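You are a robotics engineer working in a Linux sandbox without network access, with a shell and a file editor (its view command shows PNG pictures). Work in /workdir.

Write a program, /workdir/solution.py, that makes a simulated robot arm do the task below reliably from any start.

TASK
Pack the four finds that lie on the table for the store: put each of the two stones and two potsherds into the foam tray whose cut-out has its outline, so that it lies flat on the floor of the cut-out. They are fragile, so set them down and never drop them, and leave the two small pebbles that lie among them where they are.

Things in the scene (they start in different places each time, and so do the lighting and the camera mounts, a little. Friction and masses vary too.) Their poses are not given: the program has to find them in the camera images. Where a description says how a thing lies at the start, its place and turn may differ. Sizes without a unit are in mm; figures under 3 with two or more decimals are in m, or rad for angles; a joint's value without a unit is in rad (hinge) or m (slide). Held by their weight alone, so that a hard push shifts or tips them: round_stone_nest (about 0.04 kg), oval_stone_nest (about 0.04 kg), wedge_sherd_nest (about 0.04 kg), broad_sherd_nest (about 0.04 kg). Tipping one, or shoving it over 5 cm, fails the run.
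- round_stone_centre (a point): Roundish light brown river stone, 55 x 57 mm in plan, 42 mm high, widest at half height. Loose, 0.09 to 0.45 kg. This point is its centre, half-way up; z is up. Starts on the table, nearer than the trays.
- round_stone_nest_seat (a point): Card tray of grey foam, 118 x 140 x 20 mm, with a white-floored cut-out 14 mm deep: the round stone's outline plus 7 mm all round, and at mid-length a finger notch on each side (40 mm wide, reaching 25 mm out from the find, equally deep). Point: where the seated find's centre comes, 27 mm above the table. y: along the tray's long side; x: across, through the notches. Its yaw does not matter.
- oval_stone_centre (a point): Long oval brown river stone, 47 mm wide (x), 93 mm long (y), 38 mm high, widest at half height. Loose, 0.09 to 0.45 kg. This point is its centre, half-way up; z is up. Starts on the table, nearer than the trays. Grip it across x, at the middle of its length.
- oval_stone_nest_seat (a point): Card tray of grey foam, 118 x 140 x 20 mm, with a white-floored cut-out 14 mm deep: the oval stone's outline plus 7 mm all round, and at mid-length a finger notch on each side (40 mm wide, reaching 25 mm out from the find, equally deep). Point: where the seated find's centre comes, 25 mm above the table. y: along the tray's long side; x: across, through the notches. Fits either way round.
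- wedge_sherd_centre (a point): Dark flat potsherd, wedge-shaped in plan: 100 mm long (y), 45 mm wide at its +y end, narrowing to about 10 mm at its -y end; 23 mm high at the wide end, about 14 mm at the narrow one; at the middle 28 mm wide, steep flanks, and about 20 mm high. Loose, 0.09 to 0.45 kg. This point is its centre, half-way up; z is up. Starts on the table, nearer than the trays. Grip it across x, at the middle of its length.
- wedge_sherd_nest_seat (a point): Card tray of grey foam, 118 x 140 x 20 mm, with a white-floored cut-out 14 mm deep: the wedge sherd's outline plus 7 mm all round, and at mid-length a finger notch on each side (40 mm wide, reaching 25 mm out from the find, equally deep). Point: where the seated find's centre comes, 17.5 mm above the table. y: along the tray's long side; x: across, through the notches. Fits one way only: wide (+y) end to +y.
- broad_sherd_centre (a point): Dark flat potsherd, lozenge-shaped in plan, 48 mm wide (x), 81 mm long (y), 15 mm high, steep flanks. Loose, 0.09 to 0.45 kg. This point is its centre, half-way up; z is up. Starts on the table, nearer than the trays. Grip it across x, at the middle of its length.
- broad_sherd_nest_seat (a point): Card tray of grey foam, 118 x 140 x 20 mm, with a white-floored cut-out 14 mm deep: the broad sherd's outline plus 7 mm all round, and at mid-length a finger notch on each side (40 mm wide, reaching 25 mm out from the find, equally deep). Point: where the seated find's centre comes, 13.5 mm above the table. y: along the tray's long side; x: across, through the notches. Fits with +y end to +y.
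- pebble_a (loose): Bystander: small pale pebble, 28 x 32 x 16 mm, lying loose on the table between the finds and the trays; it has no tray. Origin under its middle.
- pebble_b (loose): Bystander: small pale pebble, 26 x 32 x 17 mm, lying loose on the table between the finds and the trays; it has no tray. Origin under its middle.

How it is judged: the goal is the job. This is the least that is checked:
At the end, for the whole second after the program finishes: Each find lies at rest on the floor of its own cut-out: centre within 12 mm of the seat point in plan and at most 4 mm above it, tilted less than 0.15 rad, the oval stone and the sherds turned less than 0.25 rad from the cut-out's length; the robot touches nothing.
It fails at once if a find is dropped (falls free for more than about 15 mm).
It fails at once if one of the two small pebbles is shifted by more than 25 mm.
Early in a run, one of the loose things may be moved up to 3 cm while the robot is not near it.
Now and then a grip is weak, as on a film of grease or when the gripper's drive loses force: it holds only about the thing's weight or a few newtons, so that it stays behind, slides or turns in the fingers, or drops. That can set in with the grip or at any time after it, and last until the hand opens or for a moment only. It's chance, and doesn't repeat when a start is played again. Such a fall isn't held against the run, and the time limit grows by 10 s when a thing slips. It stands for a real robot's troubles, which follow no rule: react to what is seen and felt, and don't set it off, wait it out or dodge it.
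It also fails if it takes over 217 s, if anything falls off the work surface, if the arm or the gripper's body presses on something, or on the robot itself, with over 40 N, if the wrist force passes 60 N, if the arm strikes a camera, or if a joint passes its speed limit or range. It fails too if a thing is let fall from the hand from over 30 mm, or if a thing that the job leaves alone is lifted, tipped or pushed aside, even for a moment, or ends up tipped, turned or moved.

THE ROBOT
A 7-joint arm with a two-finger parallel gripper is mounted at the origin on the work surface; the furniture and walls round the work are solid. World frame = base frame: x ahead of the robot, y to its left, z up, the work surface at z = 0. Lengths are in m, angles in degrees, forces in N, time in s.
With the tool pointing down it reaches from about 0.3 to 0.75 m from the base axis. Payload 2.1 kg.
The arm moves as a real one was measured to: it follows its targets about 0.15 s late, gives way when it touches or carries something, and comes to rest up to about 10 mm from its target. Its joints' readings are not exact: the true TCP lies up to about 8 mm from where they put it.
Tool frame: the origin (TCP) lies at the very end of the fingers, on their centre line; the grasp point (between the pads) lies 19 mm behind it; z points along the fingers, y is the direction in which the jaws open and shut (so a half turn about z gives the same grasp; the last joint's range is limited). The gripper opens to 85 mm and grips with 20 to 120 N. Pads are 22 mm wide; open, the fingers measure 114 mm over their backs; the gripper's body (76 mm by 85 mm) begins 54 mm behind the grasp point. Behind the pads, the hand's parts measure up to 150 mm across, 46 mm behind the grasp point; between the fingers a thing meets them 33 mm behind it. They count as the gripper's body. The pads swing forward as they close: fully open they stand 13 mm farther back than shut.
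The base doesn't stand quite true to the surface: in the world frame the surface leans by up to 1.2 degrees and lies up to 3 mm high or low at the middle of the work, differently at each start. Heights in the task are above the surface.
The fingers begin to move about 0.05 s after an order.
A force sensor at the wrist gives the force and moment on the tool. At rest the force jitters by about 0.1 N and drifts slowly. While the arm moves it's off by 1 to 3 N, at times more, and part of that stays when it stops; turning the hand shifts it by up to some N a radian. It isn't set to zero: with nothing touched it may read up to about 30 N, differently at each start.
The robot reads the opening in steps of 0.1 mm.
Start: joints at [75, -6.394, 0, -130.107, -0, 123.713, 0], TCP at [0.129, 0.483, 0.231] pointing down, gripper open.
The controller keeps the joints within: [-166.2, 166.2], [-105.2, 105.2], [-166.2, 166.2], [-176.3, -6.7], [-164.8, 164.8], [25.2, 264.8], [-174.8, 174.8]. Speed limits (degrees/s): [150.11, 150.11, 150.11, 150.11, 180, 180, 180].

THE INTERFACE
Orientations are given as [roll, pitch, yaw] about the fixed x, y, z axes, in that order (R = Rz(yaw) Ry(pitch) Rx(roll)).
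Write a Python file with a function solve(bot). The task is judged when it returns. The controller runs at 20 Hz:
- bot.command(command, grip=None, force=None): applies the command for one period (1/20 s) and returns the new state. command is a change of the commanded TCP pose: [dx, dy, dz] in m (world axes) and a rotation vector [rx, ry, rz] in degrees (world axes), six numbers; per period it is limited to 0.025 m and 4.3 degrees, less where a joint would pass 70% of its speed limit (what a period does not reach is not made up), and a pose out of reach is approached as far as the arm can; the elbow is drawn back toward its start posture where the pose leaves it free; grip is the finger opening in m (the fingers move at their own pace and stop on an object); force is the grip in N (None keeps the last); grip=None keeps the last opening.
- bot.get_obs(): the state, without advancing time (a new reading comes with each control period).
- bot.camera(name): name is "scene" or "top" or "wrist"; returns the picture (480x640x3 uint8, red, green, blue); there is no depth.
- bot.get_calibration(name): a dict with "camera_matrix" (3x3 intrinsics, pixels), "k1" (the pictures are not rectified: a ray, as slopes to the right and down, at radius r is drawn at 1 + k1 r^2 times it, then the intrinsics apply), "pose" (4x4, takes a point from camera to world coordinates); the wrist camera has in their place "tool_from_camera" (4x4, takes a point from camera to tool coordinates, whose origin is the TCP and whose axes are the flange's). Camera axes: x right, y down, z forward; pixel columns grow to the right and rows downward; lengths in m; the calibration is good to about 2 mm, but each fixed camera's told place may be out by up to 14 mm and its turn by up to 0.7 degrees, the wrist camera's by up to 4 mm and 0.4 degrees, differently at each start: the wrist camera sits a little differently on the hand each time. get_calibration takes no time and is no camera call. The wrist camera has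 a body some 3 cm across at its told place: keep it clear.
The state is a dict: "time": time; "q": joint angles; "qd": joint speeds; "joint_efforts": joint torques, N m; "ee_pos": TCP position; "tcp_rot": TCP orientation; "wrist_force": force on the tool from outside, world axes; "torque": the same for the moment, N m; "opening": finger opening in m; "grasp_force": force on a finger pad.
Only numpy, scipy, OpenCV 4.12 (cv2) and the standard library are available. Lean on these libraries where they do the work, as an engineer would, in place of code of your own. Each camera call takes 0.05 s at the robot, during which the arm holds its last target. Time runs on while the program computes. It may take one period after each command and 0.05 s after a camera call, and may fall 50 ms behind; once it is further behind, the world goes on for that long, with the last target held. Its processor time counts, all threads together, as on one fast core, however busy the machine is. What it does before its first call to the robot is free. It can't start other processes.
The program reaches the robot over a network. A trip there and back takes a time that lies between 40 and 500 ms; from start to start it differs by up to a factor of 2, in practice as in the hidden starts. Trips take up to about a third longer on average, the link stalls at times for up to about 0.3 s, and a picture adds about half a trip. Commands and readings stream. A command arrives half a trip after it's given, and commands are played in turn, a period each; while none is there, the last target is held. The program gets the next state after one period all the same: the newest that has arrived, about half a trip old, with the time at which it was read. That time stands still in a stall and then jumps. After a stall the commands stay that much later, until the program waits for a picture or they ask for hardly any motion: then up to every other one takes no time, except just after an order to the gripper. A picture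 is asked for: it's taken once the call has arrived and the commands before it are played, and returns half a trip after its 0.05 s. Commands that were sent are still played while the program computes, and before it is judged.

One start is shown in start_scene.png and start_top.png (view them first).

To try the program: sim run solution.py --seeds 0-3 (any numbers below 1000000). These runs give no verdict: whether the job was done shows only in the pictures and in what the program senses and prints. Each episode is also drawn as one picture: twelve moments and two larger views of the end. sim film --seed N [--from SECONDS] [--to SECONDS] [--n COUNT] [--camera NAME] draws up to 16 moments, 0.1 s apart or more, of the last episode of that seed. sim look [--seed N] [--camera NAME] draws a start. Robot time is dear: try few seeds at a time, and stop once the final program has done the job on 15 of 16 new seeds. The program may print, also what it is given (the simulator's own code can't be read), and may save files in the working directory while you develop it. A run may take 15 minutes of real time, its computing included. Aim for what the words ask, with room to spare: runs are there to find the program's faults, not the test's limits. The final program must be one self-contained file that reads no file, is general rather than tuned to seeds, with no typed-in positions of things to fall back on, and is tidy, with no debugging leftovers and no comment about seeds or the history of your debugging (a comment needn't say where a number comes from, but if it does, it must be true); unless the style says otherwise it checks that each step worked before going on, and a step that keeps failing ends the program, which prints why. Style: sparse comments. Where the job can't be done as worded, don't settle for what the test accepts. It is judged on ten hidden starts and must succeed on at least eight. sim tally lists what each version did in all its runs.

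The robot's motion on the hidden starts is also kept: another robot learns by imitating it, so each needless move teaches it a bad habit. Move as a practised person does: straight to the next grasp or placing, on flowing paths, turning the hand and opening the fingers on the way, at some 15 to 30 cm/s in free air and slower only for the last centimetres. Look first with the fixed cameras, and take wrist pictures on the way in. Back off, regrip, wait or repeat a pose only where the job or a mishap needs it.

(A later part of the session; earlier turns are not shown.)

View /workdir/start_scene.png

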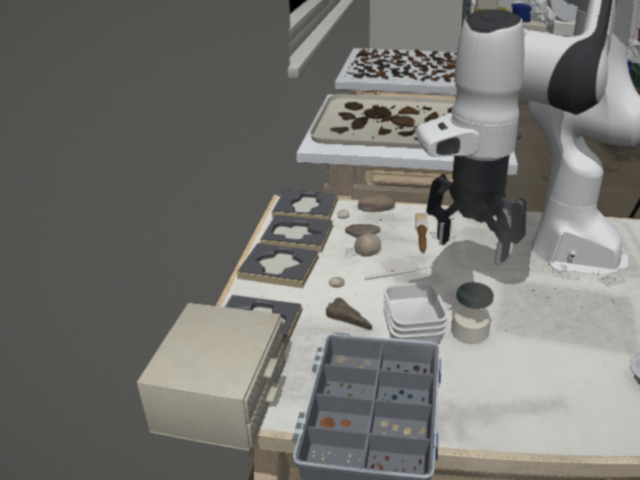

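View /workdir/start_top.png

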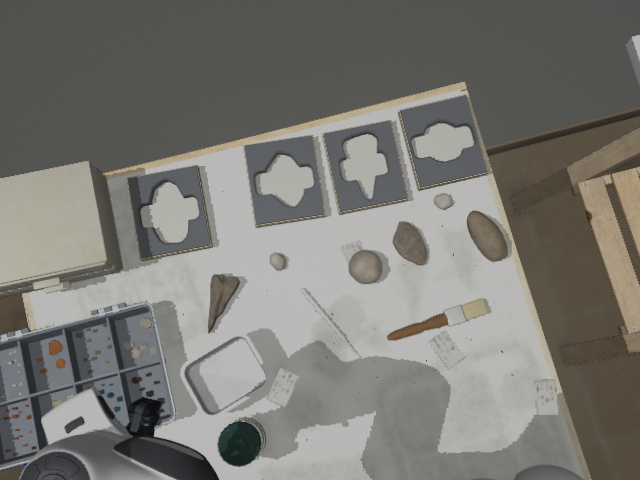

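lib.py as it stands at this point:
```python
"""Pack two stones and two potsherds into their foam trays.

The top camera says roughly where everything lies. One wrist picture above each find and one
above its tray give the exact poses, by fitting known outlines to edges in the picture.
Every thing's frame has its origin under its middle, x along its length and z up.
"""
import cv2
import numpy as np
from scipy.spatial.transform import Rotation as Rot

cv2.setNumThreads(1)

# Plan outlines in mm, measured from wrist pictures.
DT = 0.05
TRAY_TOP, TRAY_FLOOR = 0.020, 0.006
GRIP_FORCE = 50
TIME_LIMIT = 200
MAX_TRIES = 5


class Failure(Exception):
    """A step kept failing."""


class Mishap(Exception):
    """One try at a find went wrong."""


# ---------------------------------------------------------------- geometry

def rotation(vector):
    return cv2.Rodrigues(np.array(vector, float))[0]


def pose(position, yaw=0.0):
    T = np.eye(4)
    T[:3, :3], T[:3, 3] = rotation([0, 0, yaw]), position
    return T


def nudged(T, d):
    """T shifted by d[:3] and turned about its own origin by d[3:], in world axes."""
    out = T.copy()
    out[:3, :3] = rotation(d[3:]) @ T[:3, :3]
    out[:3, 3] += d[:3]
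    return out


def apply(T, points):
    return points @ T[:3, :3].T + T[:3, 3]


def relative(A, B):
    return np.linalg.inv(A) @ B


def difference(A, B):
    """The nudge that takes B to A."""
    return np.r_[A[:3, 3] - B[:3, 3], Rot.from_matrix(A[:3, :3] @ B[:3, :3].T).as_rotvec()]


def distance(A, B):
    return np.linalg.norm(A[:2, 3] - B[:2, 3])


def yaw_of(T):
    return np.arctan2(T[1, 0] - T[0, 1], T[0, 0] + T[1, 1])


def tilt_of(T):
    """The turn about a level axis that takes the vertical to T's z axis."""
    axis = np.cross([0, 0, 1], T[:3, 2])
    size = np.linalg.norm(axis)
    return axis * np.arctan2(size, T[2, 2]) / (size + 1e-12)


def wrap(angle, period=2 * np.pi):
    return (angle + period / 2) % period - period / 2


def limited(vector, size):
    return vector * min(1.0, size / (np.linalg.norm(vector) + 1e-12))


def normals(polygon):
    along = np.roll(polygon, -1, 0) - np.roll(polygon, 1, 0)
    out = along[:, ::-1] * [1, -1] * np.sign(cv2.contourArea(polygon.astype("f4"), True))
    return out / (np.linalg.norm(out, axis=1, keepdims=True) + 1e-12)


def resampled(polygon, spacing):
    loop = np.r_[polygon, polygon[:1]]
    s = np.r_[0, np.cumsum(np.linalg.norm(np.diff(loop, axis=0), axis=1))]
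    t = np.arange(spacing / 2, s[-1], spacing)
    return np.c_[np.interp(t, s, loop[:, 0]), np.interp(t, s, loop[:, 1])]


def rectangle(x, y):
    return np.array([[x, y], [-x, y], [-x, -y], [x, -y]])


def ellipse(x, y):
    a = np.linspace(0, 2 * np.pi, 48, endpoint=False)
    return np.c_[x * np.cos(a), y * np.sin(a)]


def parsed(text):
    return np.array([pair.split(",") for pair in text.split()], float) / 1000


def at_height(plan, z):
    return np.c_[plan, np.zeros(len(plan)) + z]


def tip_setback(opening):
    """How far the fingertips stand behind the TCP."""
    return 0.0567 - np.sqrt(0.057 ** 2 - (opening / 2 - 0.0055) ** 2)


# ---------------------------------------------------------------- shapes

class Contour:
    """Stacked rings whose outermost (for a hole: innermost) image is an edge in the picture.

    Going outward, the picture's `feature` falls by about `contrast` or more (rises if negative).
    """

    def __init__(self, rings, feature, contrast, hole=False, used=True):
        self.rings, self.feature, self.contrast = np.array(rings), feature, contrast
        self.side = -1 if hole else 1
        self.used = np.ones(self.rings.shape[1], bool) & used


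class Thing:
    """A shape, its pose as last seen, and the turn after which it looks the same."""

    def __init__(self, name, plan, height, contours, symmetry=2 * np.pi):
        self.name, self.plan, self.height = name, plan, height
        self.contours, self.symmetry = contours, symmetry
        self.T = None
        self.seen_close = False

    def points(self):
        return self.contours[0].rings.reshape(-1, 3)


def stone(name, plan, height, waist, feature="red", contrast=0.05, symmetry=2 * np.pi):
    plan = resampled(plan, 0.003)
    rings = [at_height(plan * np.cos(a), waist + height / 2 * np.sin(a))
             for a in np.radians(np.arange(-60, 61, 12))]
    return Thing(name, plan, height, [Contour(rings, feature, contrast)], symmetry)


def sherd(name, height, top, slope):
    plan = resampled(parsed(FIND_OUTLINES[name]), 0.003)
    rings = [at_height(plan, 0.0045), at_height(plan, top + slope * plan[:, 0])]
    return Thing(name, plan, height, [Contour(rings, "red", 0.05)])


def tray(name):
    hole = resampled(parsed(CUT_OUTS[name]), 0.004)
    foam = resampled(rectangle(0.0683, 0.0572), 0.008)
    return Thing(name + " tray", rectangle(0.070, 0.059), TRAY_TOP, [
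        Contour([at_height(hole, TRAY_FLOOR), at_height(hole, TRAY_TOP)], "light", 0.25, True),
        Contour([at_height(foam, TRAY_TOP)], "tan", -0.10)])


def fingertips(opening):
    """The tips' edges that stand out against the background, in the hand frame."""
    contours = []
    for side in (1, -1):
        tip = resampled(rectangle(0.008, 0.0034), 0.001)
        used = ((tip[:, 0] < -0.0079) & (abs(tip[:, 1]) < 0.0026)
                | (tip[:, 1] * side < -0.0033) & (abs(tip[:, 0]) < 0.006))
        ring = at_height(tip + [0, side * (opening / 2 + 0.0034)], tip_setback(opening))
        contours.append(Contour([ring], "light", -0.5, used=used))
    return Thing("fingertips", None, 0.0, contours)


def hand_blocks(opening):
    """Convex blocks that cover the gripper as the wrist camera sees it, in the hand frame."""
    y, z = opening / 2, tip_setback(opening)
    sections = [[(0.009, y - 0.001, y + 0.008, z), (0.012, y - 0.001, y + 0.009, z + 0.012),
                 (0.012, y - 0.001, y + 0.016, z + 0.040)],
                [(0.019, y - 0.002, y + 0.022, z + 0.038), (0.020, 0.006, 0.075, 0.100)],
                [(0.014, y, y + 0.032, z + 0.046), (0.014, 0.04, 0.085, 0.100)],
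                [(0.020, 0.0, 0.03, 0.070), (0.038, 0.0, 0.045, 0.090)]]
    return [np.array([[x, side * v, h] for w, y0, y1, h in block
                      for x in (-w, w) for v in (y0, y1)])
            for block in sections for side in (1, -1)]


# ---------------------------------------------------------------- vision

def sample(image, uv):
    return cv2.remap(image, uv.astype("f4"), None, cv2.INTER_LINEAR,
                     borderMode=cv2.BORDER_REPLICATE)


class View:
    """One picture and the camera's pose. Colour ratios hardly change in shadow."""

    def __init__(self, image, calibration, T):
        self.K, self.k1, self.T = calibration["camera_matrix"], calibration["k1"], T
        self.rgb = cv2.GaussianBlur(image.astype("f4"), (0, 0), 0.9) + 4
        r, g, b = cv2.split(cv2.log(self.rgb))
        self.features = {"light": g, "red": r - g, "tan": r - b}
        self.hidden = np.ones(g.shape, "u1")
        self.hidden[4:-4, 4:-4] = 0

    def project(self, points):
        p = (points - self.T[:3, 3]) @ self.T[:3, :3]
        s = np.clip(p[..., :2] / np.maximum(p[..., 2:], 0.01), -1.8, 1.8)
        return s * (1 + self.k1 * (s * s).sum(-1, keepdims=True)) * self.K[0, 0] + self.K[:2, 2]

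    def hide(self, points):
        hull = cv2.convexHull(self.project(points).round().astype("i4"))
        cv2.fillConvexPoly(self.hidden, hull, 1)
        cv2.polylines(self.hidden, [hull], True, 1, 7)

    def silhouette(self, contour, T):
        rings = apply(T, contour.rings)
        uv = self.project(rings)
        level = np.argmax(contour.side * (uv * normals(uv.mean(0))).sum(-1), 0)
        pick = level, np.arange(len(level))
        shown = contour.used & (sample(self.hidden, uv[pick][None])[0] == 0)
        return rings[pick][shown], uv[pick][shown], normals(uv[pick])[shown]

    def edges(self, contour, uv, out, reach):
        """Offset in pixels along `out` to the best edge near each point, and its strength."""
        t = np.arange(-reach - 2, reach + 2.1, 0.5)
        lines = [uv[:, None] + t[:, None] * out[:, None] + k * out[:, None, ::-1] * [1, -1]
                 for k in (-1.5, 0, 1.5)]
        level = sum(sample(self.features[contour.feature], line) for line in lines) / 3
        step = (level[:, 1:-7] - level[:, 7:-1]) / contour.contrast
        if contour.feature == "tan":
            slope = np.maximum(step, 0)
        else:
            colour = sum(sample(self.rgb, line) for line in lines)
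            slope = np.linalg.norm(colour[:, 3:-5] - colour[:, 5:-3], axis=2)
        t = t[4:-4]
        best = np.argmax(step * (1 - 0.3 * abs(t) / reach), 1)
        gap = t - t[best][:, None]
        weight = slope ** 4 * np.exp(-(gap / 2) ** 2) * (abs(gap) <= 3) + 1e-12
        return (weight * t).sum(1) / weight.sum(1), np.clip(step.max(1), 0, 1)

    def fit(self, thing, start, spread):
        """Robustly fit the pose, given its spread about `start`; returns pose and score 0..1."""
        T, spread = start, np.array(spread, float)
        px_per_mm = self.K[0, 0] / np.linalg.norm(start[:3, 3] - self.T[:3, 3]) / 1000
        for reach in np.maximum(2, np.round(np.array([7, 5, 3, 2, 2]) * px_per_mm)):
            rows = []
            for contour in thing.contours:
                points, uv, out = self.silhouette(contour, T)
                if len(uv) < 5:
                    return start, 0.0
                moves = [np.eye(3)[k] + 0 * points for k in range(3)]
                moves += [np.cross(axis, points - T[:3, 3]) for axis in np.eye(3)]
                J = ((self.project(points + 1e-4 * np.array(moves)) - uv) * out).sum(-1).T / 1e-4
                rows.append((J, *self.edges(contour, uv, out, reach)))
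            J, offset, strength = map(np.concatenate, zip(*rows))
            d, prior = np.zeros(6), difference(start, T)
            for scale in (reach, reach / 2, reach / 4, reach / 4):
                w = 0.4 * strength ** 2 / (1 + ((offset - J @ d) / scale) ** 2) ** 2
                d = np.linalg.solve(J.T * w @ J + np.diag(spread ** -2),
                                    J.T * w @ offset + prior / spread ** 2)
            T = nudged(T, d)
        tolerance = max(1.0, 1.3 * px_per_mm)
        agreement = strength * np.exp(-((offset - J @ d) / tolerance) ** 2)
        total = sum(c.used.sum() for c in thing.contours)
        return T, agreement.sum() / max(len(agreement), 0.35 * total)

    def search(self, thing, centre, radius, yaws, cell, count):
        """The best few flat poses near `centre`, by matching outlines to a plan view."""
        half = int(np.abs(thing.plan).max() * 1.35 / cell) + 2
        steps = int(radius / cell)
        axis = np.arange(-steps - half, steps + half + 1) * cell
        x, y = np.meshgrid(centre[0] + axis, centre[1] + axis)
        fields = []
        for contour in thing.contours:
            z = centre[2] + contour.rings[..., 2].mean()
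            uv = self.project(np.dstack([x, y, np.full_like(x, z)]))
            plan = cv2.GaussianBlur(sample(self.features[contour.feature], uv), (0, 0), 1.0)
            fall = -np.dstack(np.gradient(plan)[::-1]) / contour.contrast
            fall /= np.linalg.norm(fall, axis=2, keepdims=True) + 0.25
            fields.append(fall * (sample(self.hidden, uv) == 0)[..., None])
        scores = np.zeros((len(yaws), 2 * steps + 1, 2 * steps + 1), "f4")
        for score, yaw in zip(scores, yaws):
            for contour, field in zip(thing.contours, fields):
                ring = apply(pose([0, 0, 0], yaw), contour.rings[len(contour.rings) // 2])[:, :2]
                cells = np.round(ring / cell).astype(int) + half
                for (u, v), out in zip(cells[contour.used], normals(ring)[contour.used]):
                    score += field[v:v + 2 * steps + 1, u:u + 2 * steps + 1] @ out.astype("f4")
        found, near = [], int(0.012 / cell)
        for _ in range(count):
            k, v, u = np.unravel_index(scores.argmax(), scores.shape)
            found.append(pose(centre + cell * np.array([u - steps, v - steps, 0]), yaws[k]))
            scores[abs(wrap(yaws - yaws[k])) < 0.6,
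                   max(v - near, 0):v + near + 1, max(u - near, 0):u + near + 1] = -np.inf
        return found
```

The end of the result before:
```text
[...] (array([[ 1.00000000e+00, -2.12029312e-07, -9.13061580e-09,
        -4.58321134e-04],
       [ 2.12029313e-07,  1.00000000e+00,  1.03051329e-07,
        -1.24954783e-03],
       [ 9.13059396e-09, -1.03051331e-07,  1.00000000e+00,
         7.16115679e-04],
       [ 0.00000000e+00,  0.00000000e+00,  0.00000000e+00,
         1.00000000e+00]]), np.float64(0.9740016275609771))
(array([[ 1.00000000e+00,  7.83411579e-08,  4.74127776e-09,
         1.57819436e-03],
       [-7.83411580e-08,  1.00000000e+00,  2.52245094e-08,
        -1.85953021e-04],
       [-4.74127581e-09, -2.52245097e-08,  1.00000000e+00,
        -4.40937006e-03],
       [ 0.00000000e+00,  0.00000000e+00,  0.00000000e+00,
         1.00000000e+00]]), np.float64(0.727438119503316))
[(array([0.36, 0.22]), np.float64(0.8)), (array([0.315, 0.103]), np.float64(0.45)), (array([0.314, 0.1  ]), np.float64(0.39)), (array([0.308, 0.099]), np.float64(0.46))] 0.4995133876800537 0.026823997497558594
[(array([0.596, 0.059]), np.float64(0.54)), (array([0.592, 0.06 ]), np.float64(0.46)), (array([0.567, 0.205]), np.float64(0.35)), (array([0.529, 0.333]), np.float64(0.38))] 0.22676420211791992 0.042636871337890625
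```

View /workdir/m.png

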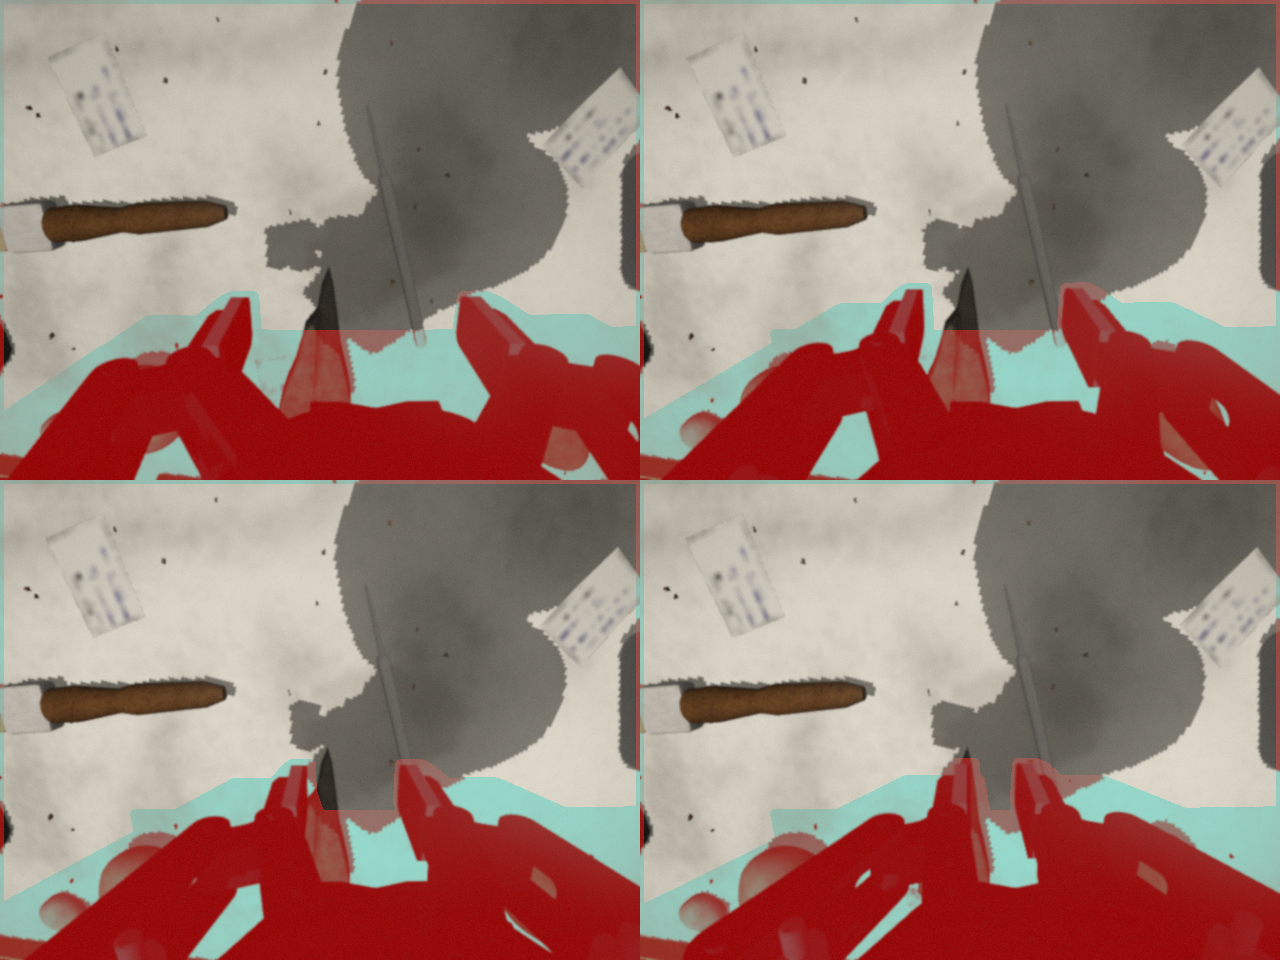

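```bash
cd /workdir; python3 - <<'E'
s=open('body.txt').read()
a=s.index("                [(0.019, y - 0.002");b=s.index("    return [np.array([[x, side")
s=s[:a]+'''                [(0.013, y, y + 0.020, z + 0.040), (0.017, 0.018, 0.065, 0.085)],
                [(0.008, y, y + 0.040, z + 0.048), (0.008, 0.04, 0.085, 0.095)],
                [(0.010, 0.0, 0.03, 0.076), (0.038, 0.0, 0.045, 0.109)]]
'''+s[b:]
a=s.index("        fields = []");b=s.index("        found, near")
s=s[:a]+'''        size = 2 * steps + 1
        scores = np.zeros((len(yaws), size, size), "i2")
        for contour in thing.contours:
            ring = contour.rings[len(contour.rings) // 2]
            uv = self.project(np.dstack([x, y, np.full_like(x, centre[2] + ring[:, 2].mean())]))
            plan = cv2.GaussianBlur(sample(self.features[contour.feature], uv), (0, 0), 0.9)
            fy, fx = np.gradient(-plan / np.float32(contour.contrast))
            gain = 100 * (sample(self.hidden, uv) == 0) / (np.hypot(fx, fy) + 0.25)
            fall = [(gain * (fx * np.cos(a) + fy * np.sin(a))).astype("i2")
                    for a in np.arange(16, dtype="f4") * np.pi / 8]
            for score, yaw in zip(scores, yaws):
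                outline = apply(pose([0, 0, 0], yaw), ring)[:, :2]
                facing = np.round(np.arctan2(*normals(outline).T[::-1]) * 8 / np.pi)
                cells = np.c_[np.round(outline / cell) + half, facing % 16].astype(int)
                for u, v, k in cells[contour.used]:
                    score += fall[k][v:v + size, u:u + size]
'''+s[b:]
s=s.replace("u + near + 1] = -np.inf","u + near + 1] = -30000")
s=s.replace('''        for reach in np.maximum''','''        contours = [c for c in thing.contours if c.feature != "tan" or px_per_mm > 0.9]
        for reach in np.maximum''').replace('''            rows = []
            for contour in thing.contours:''','''            rows = []
            for contour in contours:''').replace("c.used.sum() for c in thing.contours","c.used.sum() for c in contours")
open('body.txt','w').write(s)
E
cat head.txt tables.txt body.txt > lib.py
cat > t8.py <<'E'
from lib import *
import pickle,glob,time
D=pickle.load(open(glob.glob('d/p1*')[0],'rb'));cal=D['cal']['top'];ims=[]
F=[stone('round stone',ellipse(.028,.028),.042,.021,symmetry=.01),stone('oval stone',parsed(FIND_OUTLINES['oval stone']),.038,.021),sherd('wedge sherd',.023,.019,.09),sherd('broad sherd',.015,.0135,0)]
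A=F+[tray(f.name) for f in F]+[stone('pebble',ellipse(.0155,.0135),.017,.008,contrast=.025,symmetry=np.pi)]
for f in ['start_top.png']+['pics/look_%d.png'%i for i in [*range(1,7),*range(9,39)]]:
    im=cv2.imread(f);t=time.time();v=View(im[...,::-1],cal,cal['pose']);line=''
    for i,th in enumerate(A):
        c=v.search(th,np.array([.45,.25,0]),.4,np.arange(0,th.symmetry,np.pi/12),.004,3 if i<8 else 8)
        r=sorted([v.fit(th,T,[.02,.02,.01,1e-3,1e-3,.3]) for T in c],key=lambda r:-r[1])
        oth=[s for T,s in r if distance(T,r[0][0])>.03]
        line+='%.2f/%.2f %4d|'%(r[0][1],oth[0] if oth else 0,np.degrees(yaw_of(r[0][0])))
        for T,s in r[:1+(i==8)]: cv2.polylines(im,[v.silhouette(th.contours[0],T)[1].round().astype('i4')],1,[(0,0,255),(0,255,0),(255,0,0),(0,255,255)][i%4])
    print(line,round(time.time()-t,2));ims.append(im[50:360,90:540])
cv2.imwrite('m.png',np.vstack([np.hstack(ims[i:i+5]) for i in range(0,35,5)]))
E
python3 t8.py
```

View /workdir/m.png

```text
0.71/0.34    0|0.92/0.53   29|0.93/0.45  -15|0.98/0.65   20|0.64/0.45   11|0.78/0.37   10|0.58/0.37   14|0.46/0.46 -167|0.55/0.44   61| 0.81
0.84/0.32    0|0.82/0.50   48|0.81/0.45   13|0.97/0.56   17|0.66/0.38   19|0.67/0.43   11|0.64/0.30    9|0.65/0.40   12|0.53/0.46  163| 0.79
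0.83/0.35    0|0.86/0.55  -37|0.87/0.43   -5|0.95/0.61   24|0.45/0.43  108|0.45/0.00   20|0.39/0.32   15|0.51/0.48  -67|0.62/0.54   45| 0.62
0.82/0.33    0|0.90/0.45   39|0.90/0.47   40|0.82/0.62   40|0.40/0.39   14|0.50/0.32   14|0.57/0.23   11|0.53/0.40   16|0.54/0.39   45| 0.67
0.83/0.31    0|0.90/0.47  -18|0.88/0.43   42|0.95/0.61   37|0.31/0.00  -73|0.60/0.00   16|0.60/0.35   22|0.51/0.00  105|0.46/0.44   60| 0.7
0.79/0.31    0|0.78/0.42   25|0.86/0.42    7|0.79/0.57   33|0.45/0.40   94|0.37/0.26  -70|0.27/0.26   15|0.49/0.00  109|0.94/0.56  120| 0.68
0.78/0.32    0|0.92/0.44   20|0.83/0.47    5|0.91/0.62   25|0.40/0.36  -90|0.44/0.27   17|0.48/0.40   13|0.40/0.34 -169|0.61/0.48   44| 0.59
0.87/0.31    0|0.87/0.00   37|0.85/0.42    5|0.75/0.62   20|0.39/0.29  -93|0.53/0.00 -162|0.55/0.22   13|0.49/0.00  103|0.54/0.43   61| 0.66
0.80/0.29    0|0.93/0.48   -7|0.95/0.47   13|0.93/0.62   29|0.53/0.31 -169|0.52/0.38 -161|0.56/0.26    6|0.54/0.48   16|0.61/0.42   89| 0.68
0.74/0.34    0|0.88/0.00   -8|0.86/0.42   14|0.76/0.61    5|0.43/0.40  110|0.48/0.33 -166|0.43/0.29    5|0.48/0.00  107|0.54/0.41   60| 0.76
0.73/0.30    0|0.83/0.44   -3|0.89/0.39   24|0.93/0.63   25|0.65/0.23 -167|0.82/0.00   19|0.74/0.27    9|0.59/0.43   13|0.51/0.47   60| 0.6
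0.75/0.32    0|0.95/0.51   38|0.92/0.45   31|0.97/0.58   37|0.51/0.40   13|0.55/0.34   10|0.63/0.20   16|0.44/0.38   14|0.50/0.45   57| 0.62
0.80/0.32    0|0.95/0.00    3|0.88/0.42   29|0.98/0.63   29|0.37/0.31  -64|0.49/0.00   15|0.52/0.30   13|0.51/0.00  104|0.79/0.57   31| 0.61
0.85/0.31    0|0.88/0.42   45|0.92/0.41   28|0.86/0.63  -21|0.39/0.28 -174|0.43/0.00    8|0.49/0.31   11|0.50/0.00  101|0.55/0.42  134| 0.59
0.86/0.31    0|0.90/0.48    6|0.85/0.46   45|0.96/0.62  -29|0.40/0.00 -169|0.80/0.40   15|0.70/0.28    9|0.59/0.41   13|0.87/0.53   -2| 0.68
0.76/0.32    0|0.84/0.00   -1|0.84/0.47    9|0.67/0.55   -9|0.41/0.38  112|0.48/0.34 -178|0.46/0.29   11|0.41/0.41    3|0.51/0.45   46| 0.75
0.82/0.33    0|0.87/0.42    8|0.81/0.40    8|0.77/0.64   15|0.44/0.34   89|0.52/0.25 -160|0.48/0.27   16|0.49/0.00  105|0.58/0.47   61| 0.62
0.80/0.26    0|0.81/0.00   66|0.85/0.46    1|0.73/0.59   57|0.52/0.34   15|0.52/0.30   14|0.54/0.37   10|0.44/0.31 -168|0.56/0.44   59| 0.64
0.70/0.35    0|0.83/0.48  -15|0.86/0.43   10|0.92/0.60   25|0.36/0.32   27|0.43/0.34   12|0.41/0.28   11|0.49/0.44  102|0.54/0.41    0| 0.69
0.84/0.32    0|0.82/0.48   34|0.87/0.40  -24|0.87/0.61   49|0.46/0.38  114|0.34/0.29   15|0.45/0.31   13|0.46/0.34  101|0.89/0.51  102| 0.63
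0.71/0.36    0|0.86/0.44   -2|0.92/0.48    5|0.84/0.59   17|0.38/0.29 -164|0.52/0.32    5|0.45/0.36   15|0.52/0.39   15|0.60/0.58  148| 0.65
0.86/0.28    0|0.96/0.00  -11|0.90/0.41   38|0.95/0.60   -6|0.32/0.00  106|0.60/0.00   16|0.53/0.24    8|0.50/0.00  107|0.47/0.42  105| 0.63
0.64/0.23    0|0.82/0.52   38|0.81/0.51   51|0.78/0.60   15|0.47/0.22    7|0.46/0.21 -160|0.59/0.26   10|0.47/0.46   16|0.58/0.45  132| 0.71
0.63/0.31    0|0.85/0.43   -6|0.86/0.43    1|0.86/0.60   -4|0.51/0.42 -165|0.49/0.36 -167|0.47/0.26    5|0.44/0.37   12|0.54/0.43   60| 0.74
0.87/0.29    0|0.87/0.00   10|0.88/0.46   13|0.80/0.60   16|0.45/0.23  -86|0.48/0.00 -165|0.42/0.41   12|0.48/0.00  100|0.54/0.41  134| 0.6
0.66/0.33    0|0.93/0.21   49|0.95/0.40   36|0.96/0.59   23|0.44/0.42 -163|0.51/0.25 -153|0.41/0.20   27|0.46/0.38   16|0.49/0.44   90| 0.68
0.76/0.32    0|0.87/0.36    7|0.92/0.43   19|0.79/0.66   -5|0.40/0.30  -68|0.50/0.00 -164|0.53/0.32   10|0.50/0.00  107|0.48/0.40  164| 0.65
0.71/0.30    0|0.78/0.49   -8|0.87/0.49    4|0.93/0.54   35|0.39/0.31 -167|0.42/0.33 -165|0.40/0.27   16|0.47/0.43   10|0.53/0.45   61| 0.75
0.81/0.35    0|0.87/0.00   14|0.89/0.49   10|0.93/0.61   30|0.28/0.26  108|0.45/0.31   17|0.33/0.32  100|0.46/0.00  108|0.83/0.53  152| 0.66
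0.75/0.33    0|0.87/0.40   48|0.91/0.49   -6|0.88/0.62  -23|0.53/0.38 -171|0.59/0.34    9|0.47/0.26   10|0.44/0.39    5|0.47/0.43  105| 0.62
0.55/0.24    0|0.83/0.00   18|0.88/0.43   16|0.88/0.62  -19|0.37/0.26 -171|0.47/0.00    7|0.46/0.27    2|0.44/0.39   11|0.53/0.42  133| 0.77
0.80/0.31    0|0.86/0.50    8|0.90/0.45   -6|0.96/0.59   44|0.34/0.00  -67|0.34/0.24 -160|0.61/0.27   16|0.51/0.20  103|0.89/0.46   40| 0.74
0.53/0.32    0|0.88/0.51   49|0.84/0.46   -5|0.81/0.62  -31|0.53/0.40    9|0.54/0.35 -164|0.44/0.22   11|0.48/0.00  101|0.88/0.54   62| 0.79
0.80/0.34    0|0.90/0.50   53|0.90/0.43   16|0.93/0.63   18|0.30/0.17  100|0.33/0.33  -77|0.48/0.35    3|0.47/0.34   98|0.54/0.47   46| 0.78
0.88/0.31    0|0.92/0.49  -17|0.87/0.47   23|0.91/0.61   21|0.43/0.36  -97|0.50/0.27 -178|0.48/0.30    5|0.45/0.38    7|0.53/0.41  164| 0.78
0.77/0.35    0|0.84/0.52  -22|0.83/0.46  -26|0.95/0.60    7|0.40/0.39 -169|0.50/0.36    6|0.48/0.20    1|0.50/0.37   13|0.54/0.48   60| 0.63
0.78/0.35    0|0.84/0.44    0|0.86/0.43   23|0.85/0.60   13|0.57/0.31 -168|0.53/0.30   17|0.47/0.29   13|0.50/0.32  108|0.53/0.43   59| 0.57
```

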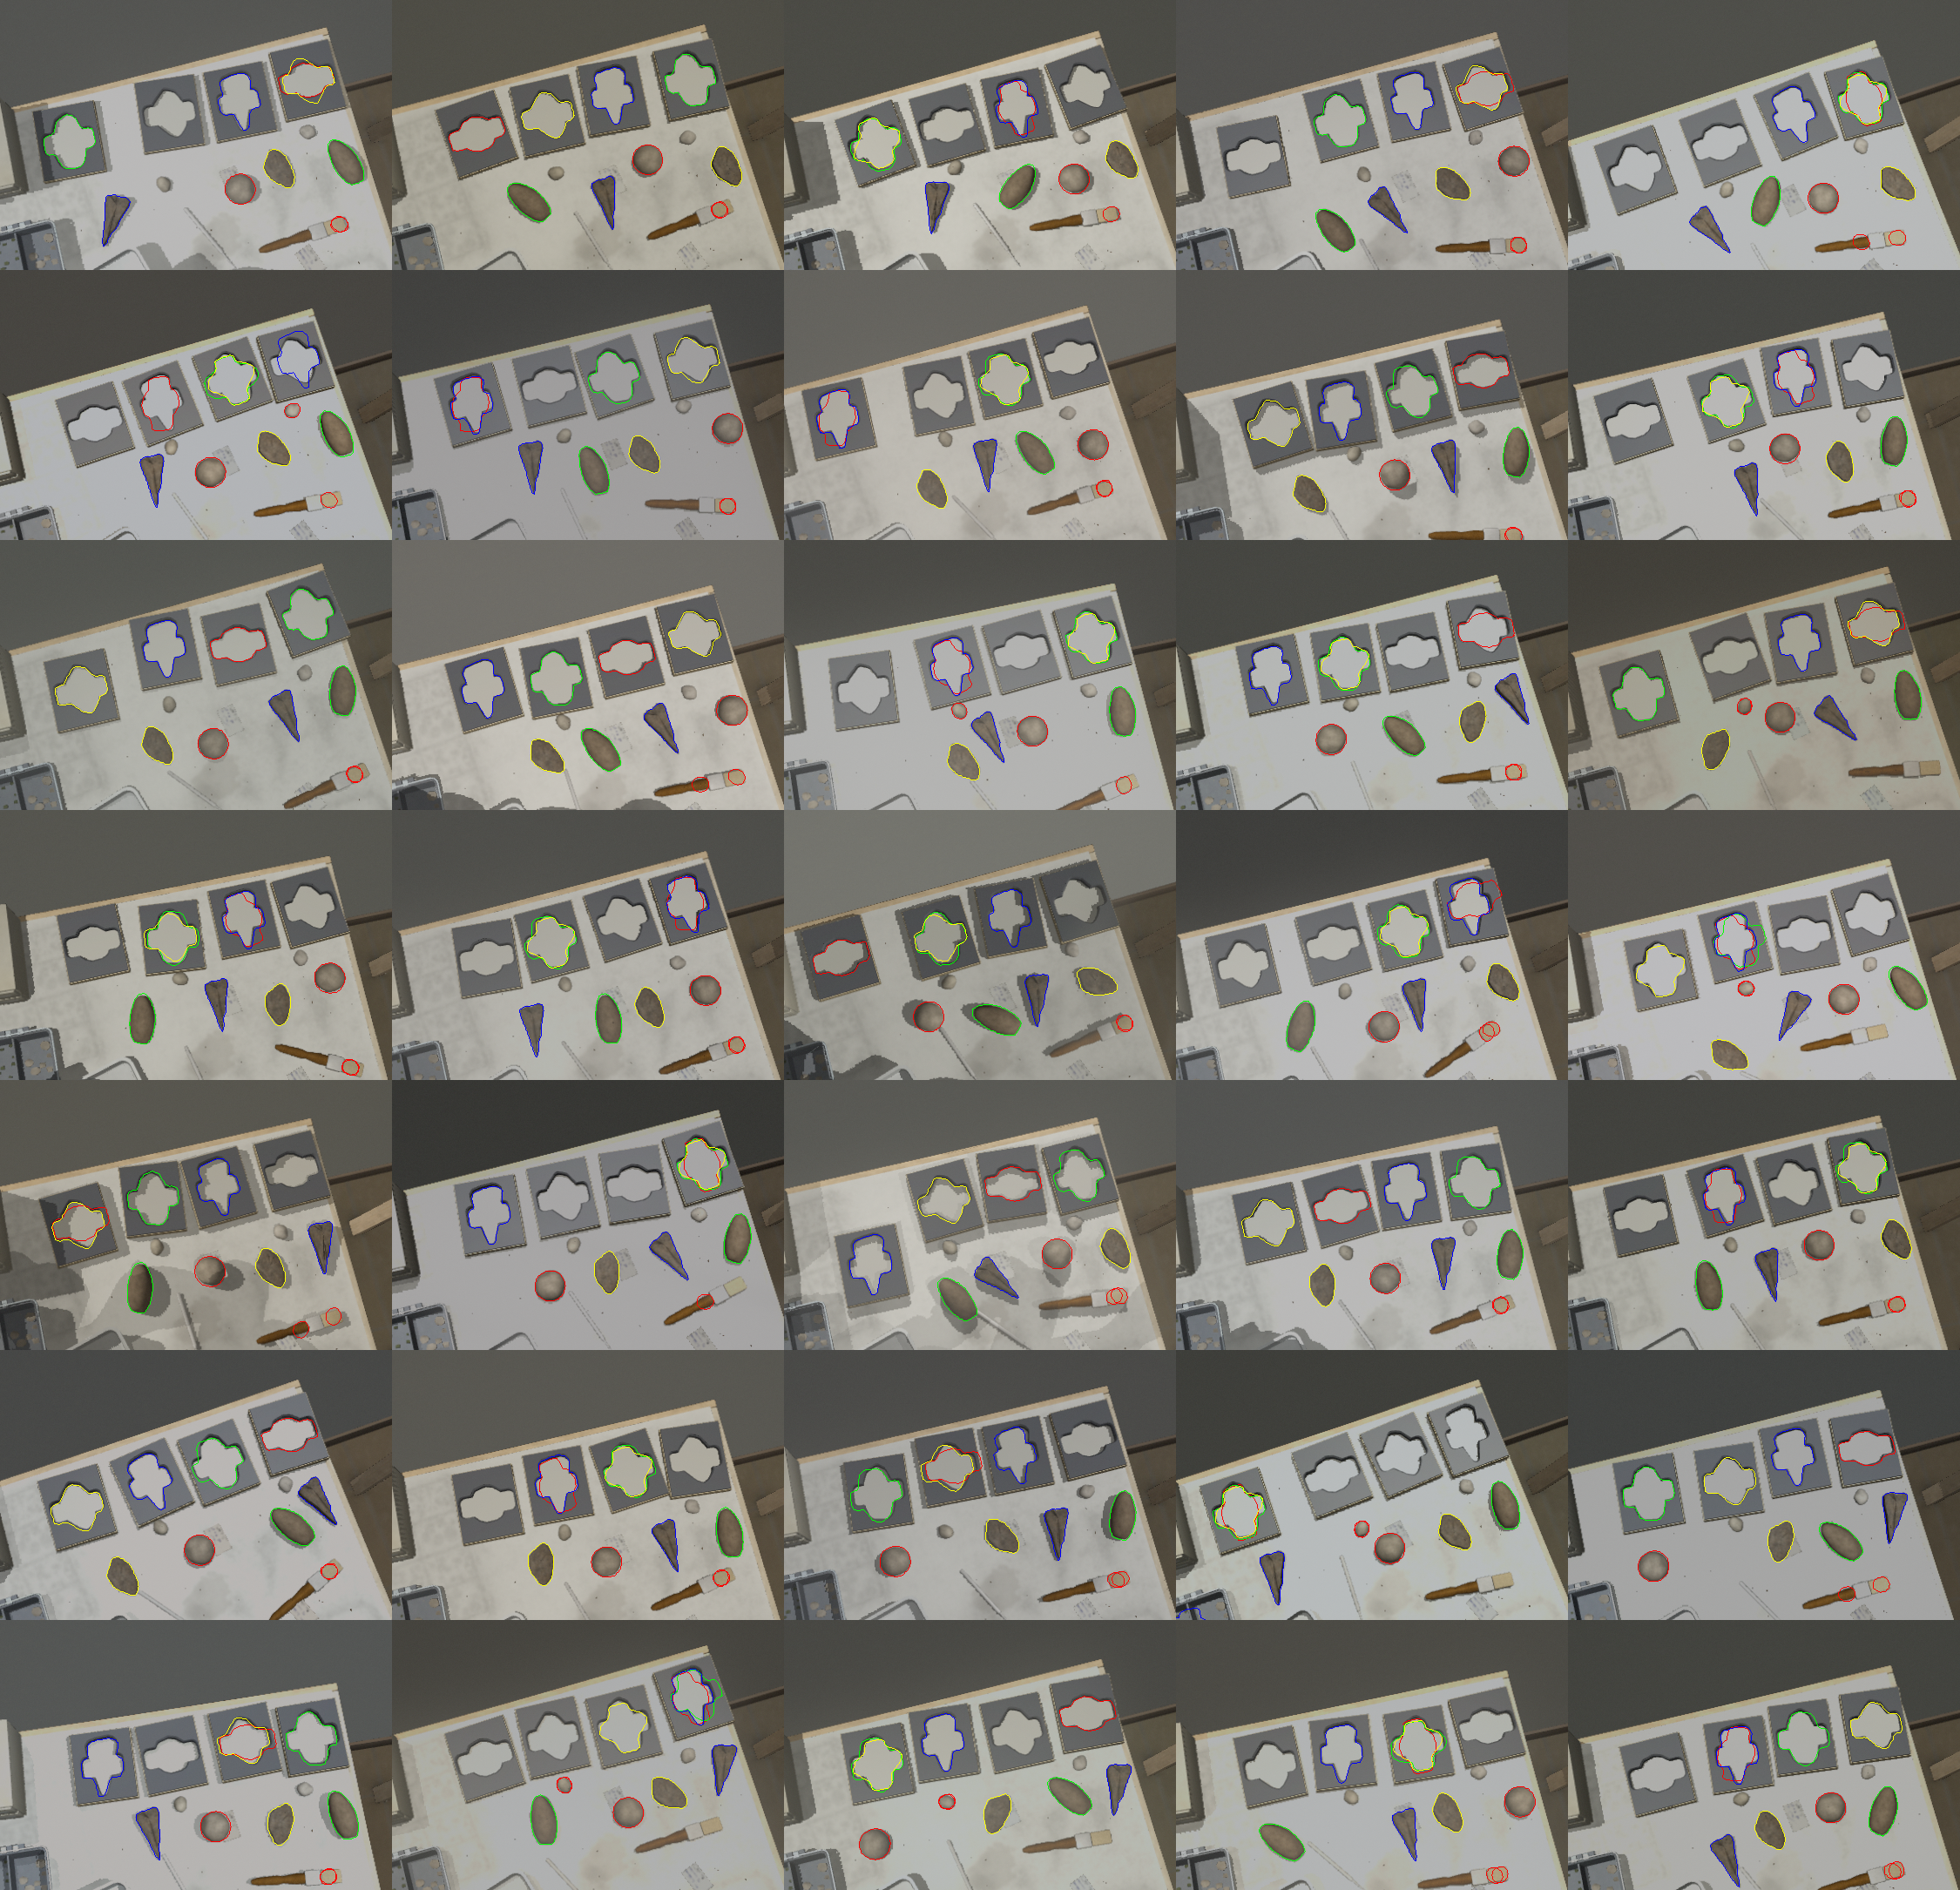

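```bash
cd /workdir; cat > t9.py <<'E'
exec(open('t8.py').read().split("for f in ['start")[0])
ims=[]
for f in ['pics/look_1.png','pics/look_5.png','pics/look_22.png']:
    im=cv2.imread(f);v=View(im[...,::-1],cal,cal['pose']);big=cv2.resize(im,None,fx=5,fy=5,interpolation=cv2.INTER_CUBIC)
    for i,th in enumerate(A[4:8]):
        c=v.search(th,np.array([.55,.25,0]),.3,np.radians([10,15,20.]),.004,8)
        r=[v.fit(th,T,[.02,.02,.01,1e-3,1e-3,.3]) for T in c];print([round(float(s),2) for T,s in r]);T=max(r,key=lambda r:r[1])[0]
        for c in th.contours:
            for p in v.silhouette(c,T)[1]: cv2.circle(big,tuple((p*5+2).astype(int)),2,[(0,0,255),(0,255,0),(255,0,0),(0,255,255)][i],-1)
    ims.append(big[400:1300,600:2500])
cv2.imwrite('m.png',np.vstack(ims))
E
python3 t9.py
```

View /workdir/m.png

```text
[0.66, 0.38, 0.25, 0.23, 0.64, 0.33, 0.18, 0.2]
[0.67, 0.43, 0.33, 0.32, 0.15, 0.15, 0.19, 0.18]
[0.64, 0.24, 0.24, 0.14, 0.29, 0.15, 0.2, 0.22]
[0.65, 0.4, 0.42, 0.23, 0.34, 0.21, 0.2, 0.3]
[0.37, 0.3, 0.26, 0.21, 0.18, 0.25, 0.28, 0.24]
[0.37, 0.3, 0.19, 0.28, 0.21, 0.12, 0.09, 0.43]
[0.27, 0.26, 0.23, 0.24, 0.18, 0.14, 0.43, 0.18]
[0.45, 0.39, 0.41, 0.43, 0.21, 0.29, 0.19, 0.06]
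[0.33, 0.31, 0.47, 0.16, 0.28, 0.32, 0.32, 0.31]
[0.55, 0.39, 0.31, 0.41, 0.2, 0.3, 0.2, 0.19]
[0.45, 0.41, 0.4, 0.21, 0.25, 0.28, 0.19, 0.2]
[0.52, 0.37, 0.2, 0.39, 0.38, 0.34, 0.22, 0.23]
```

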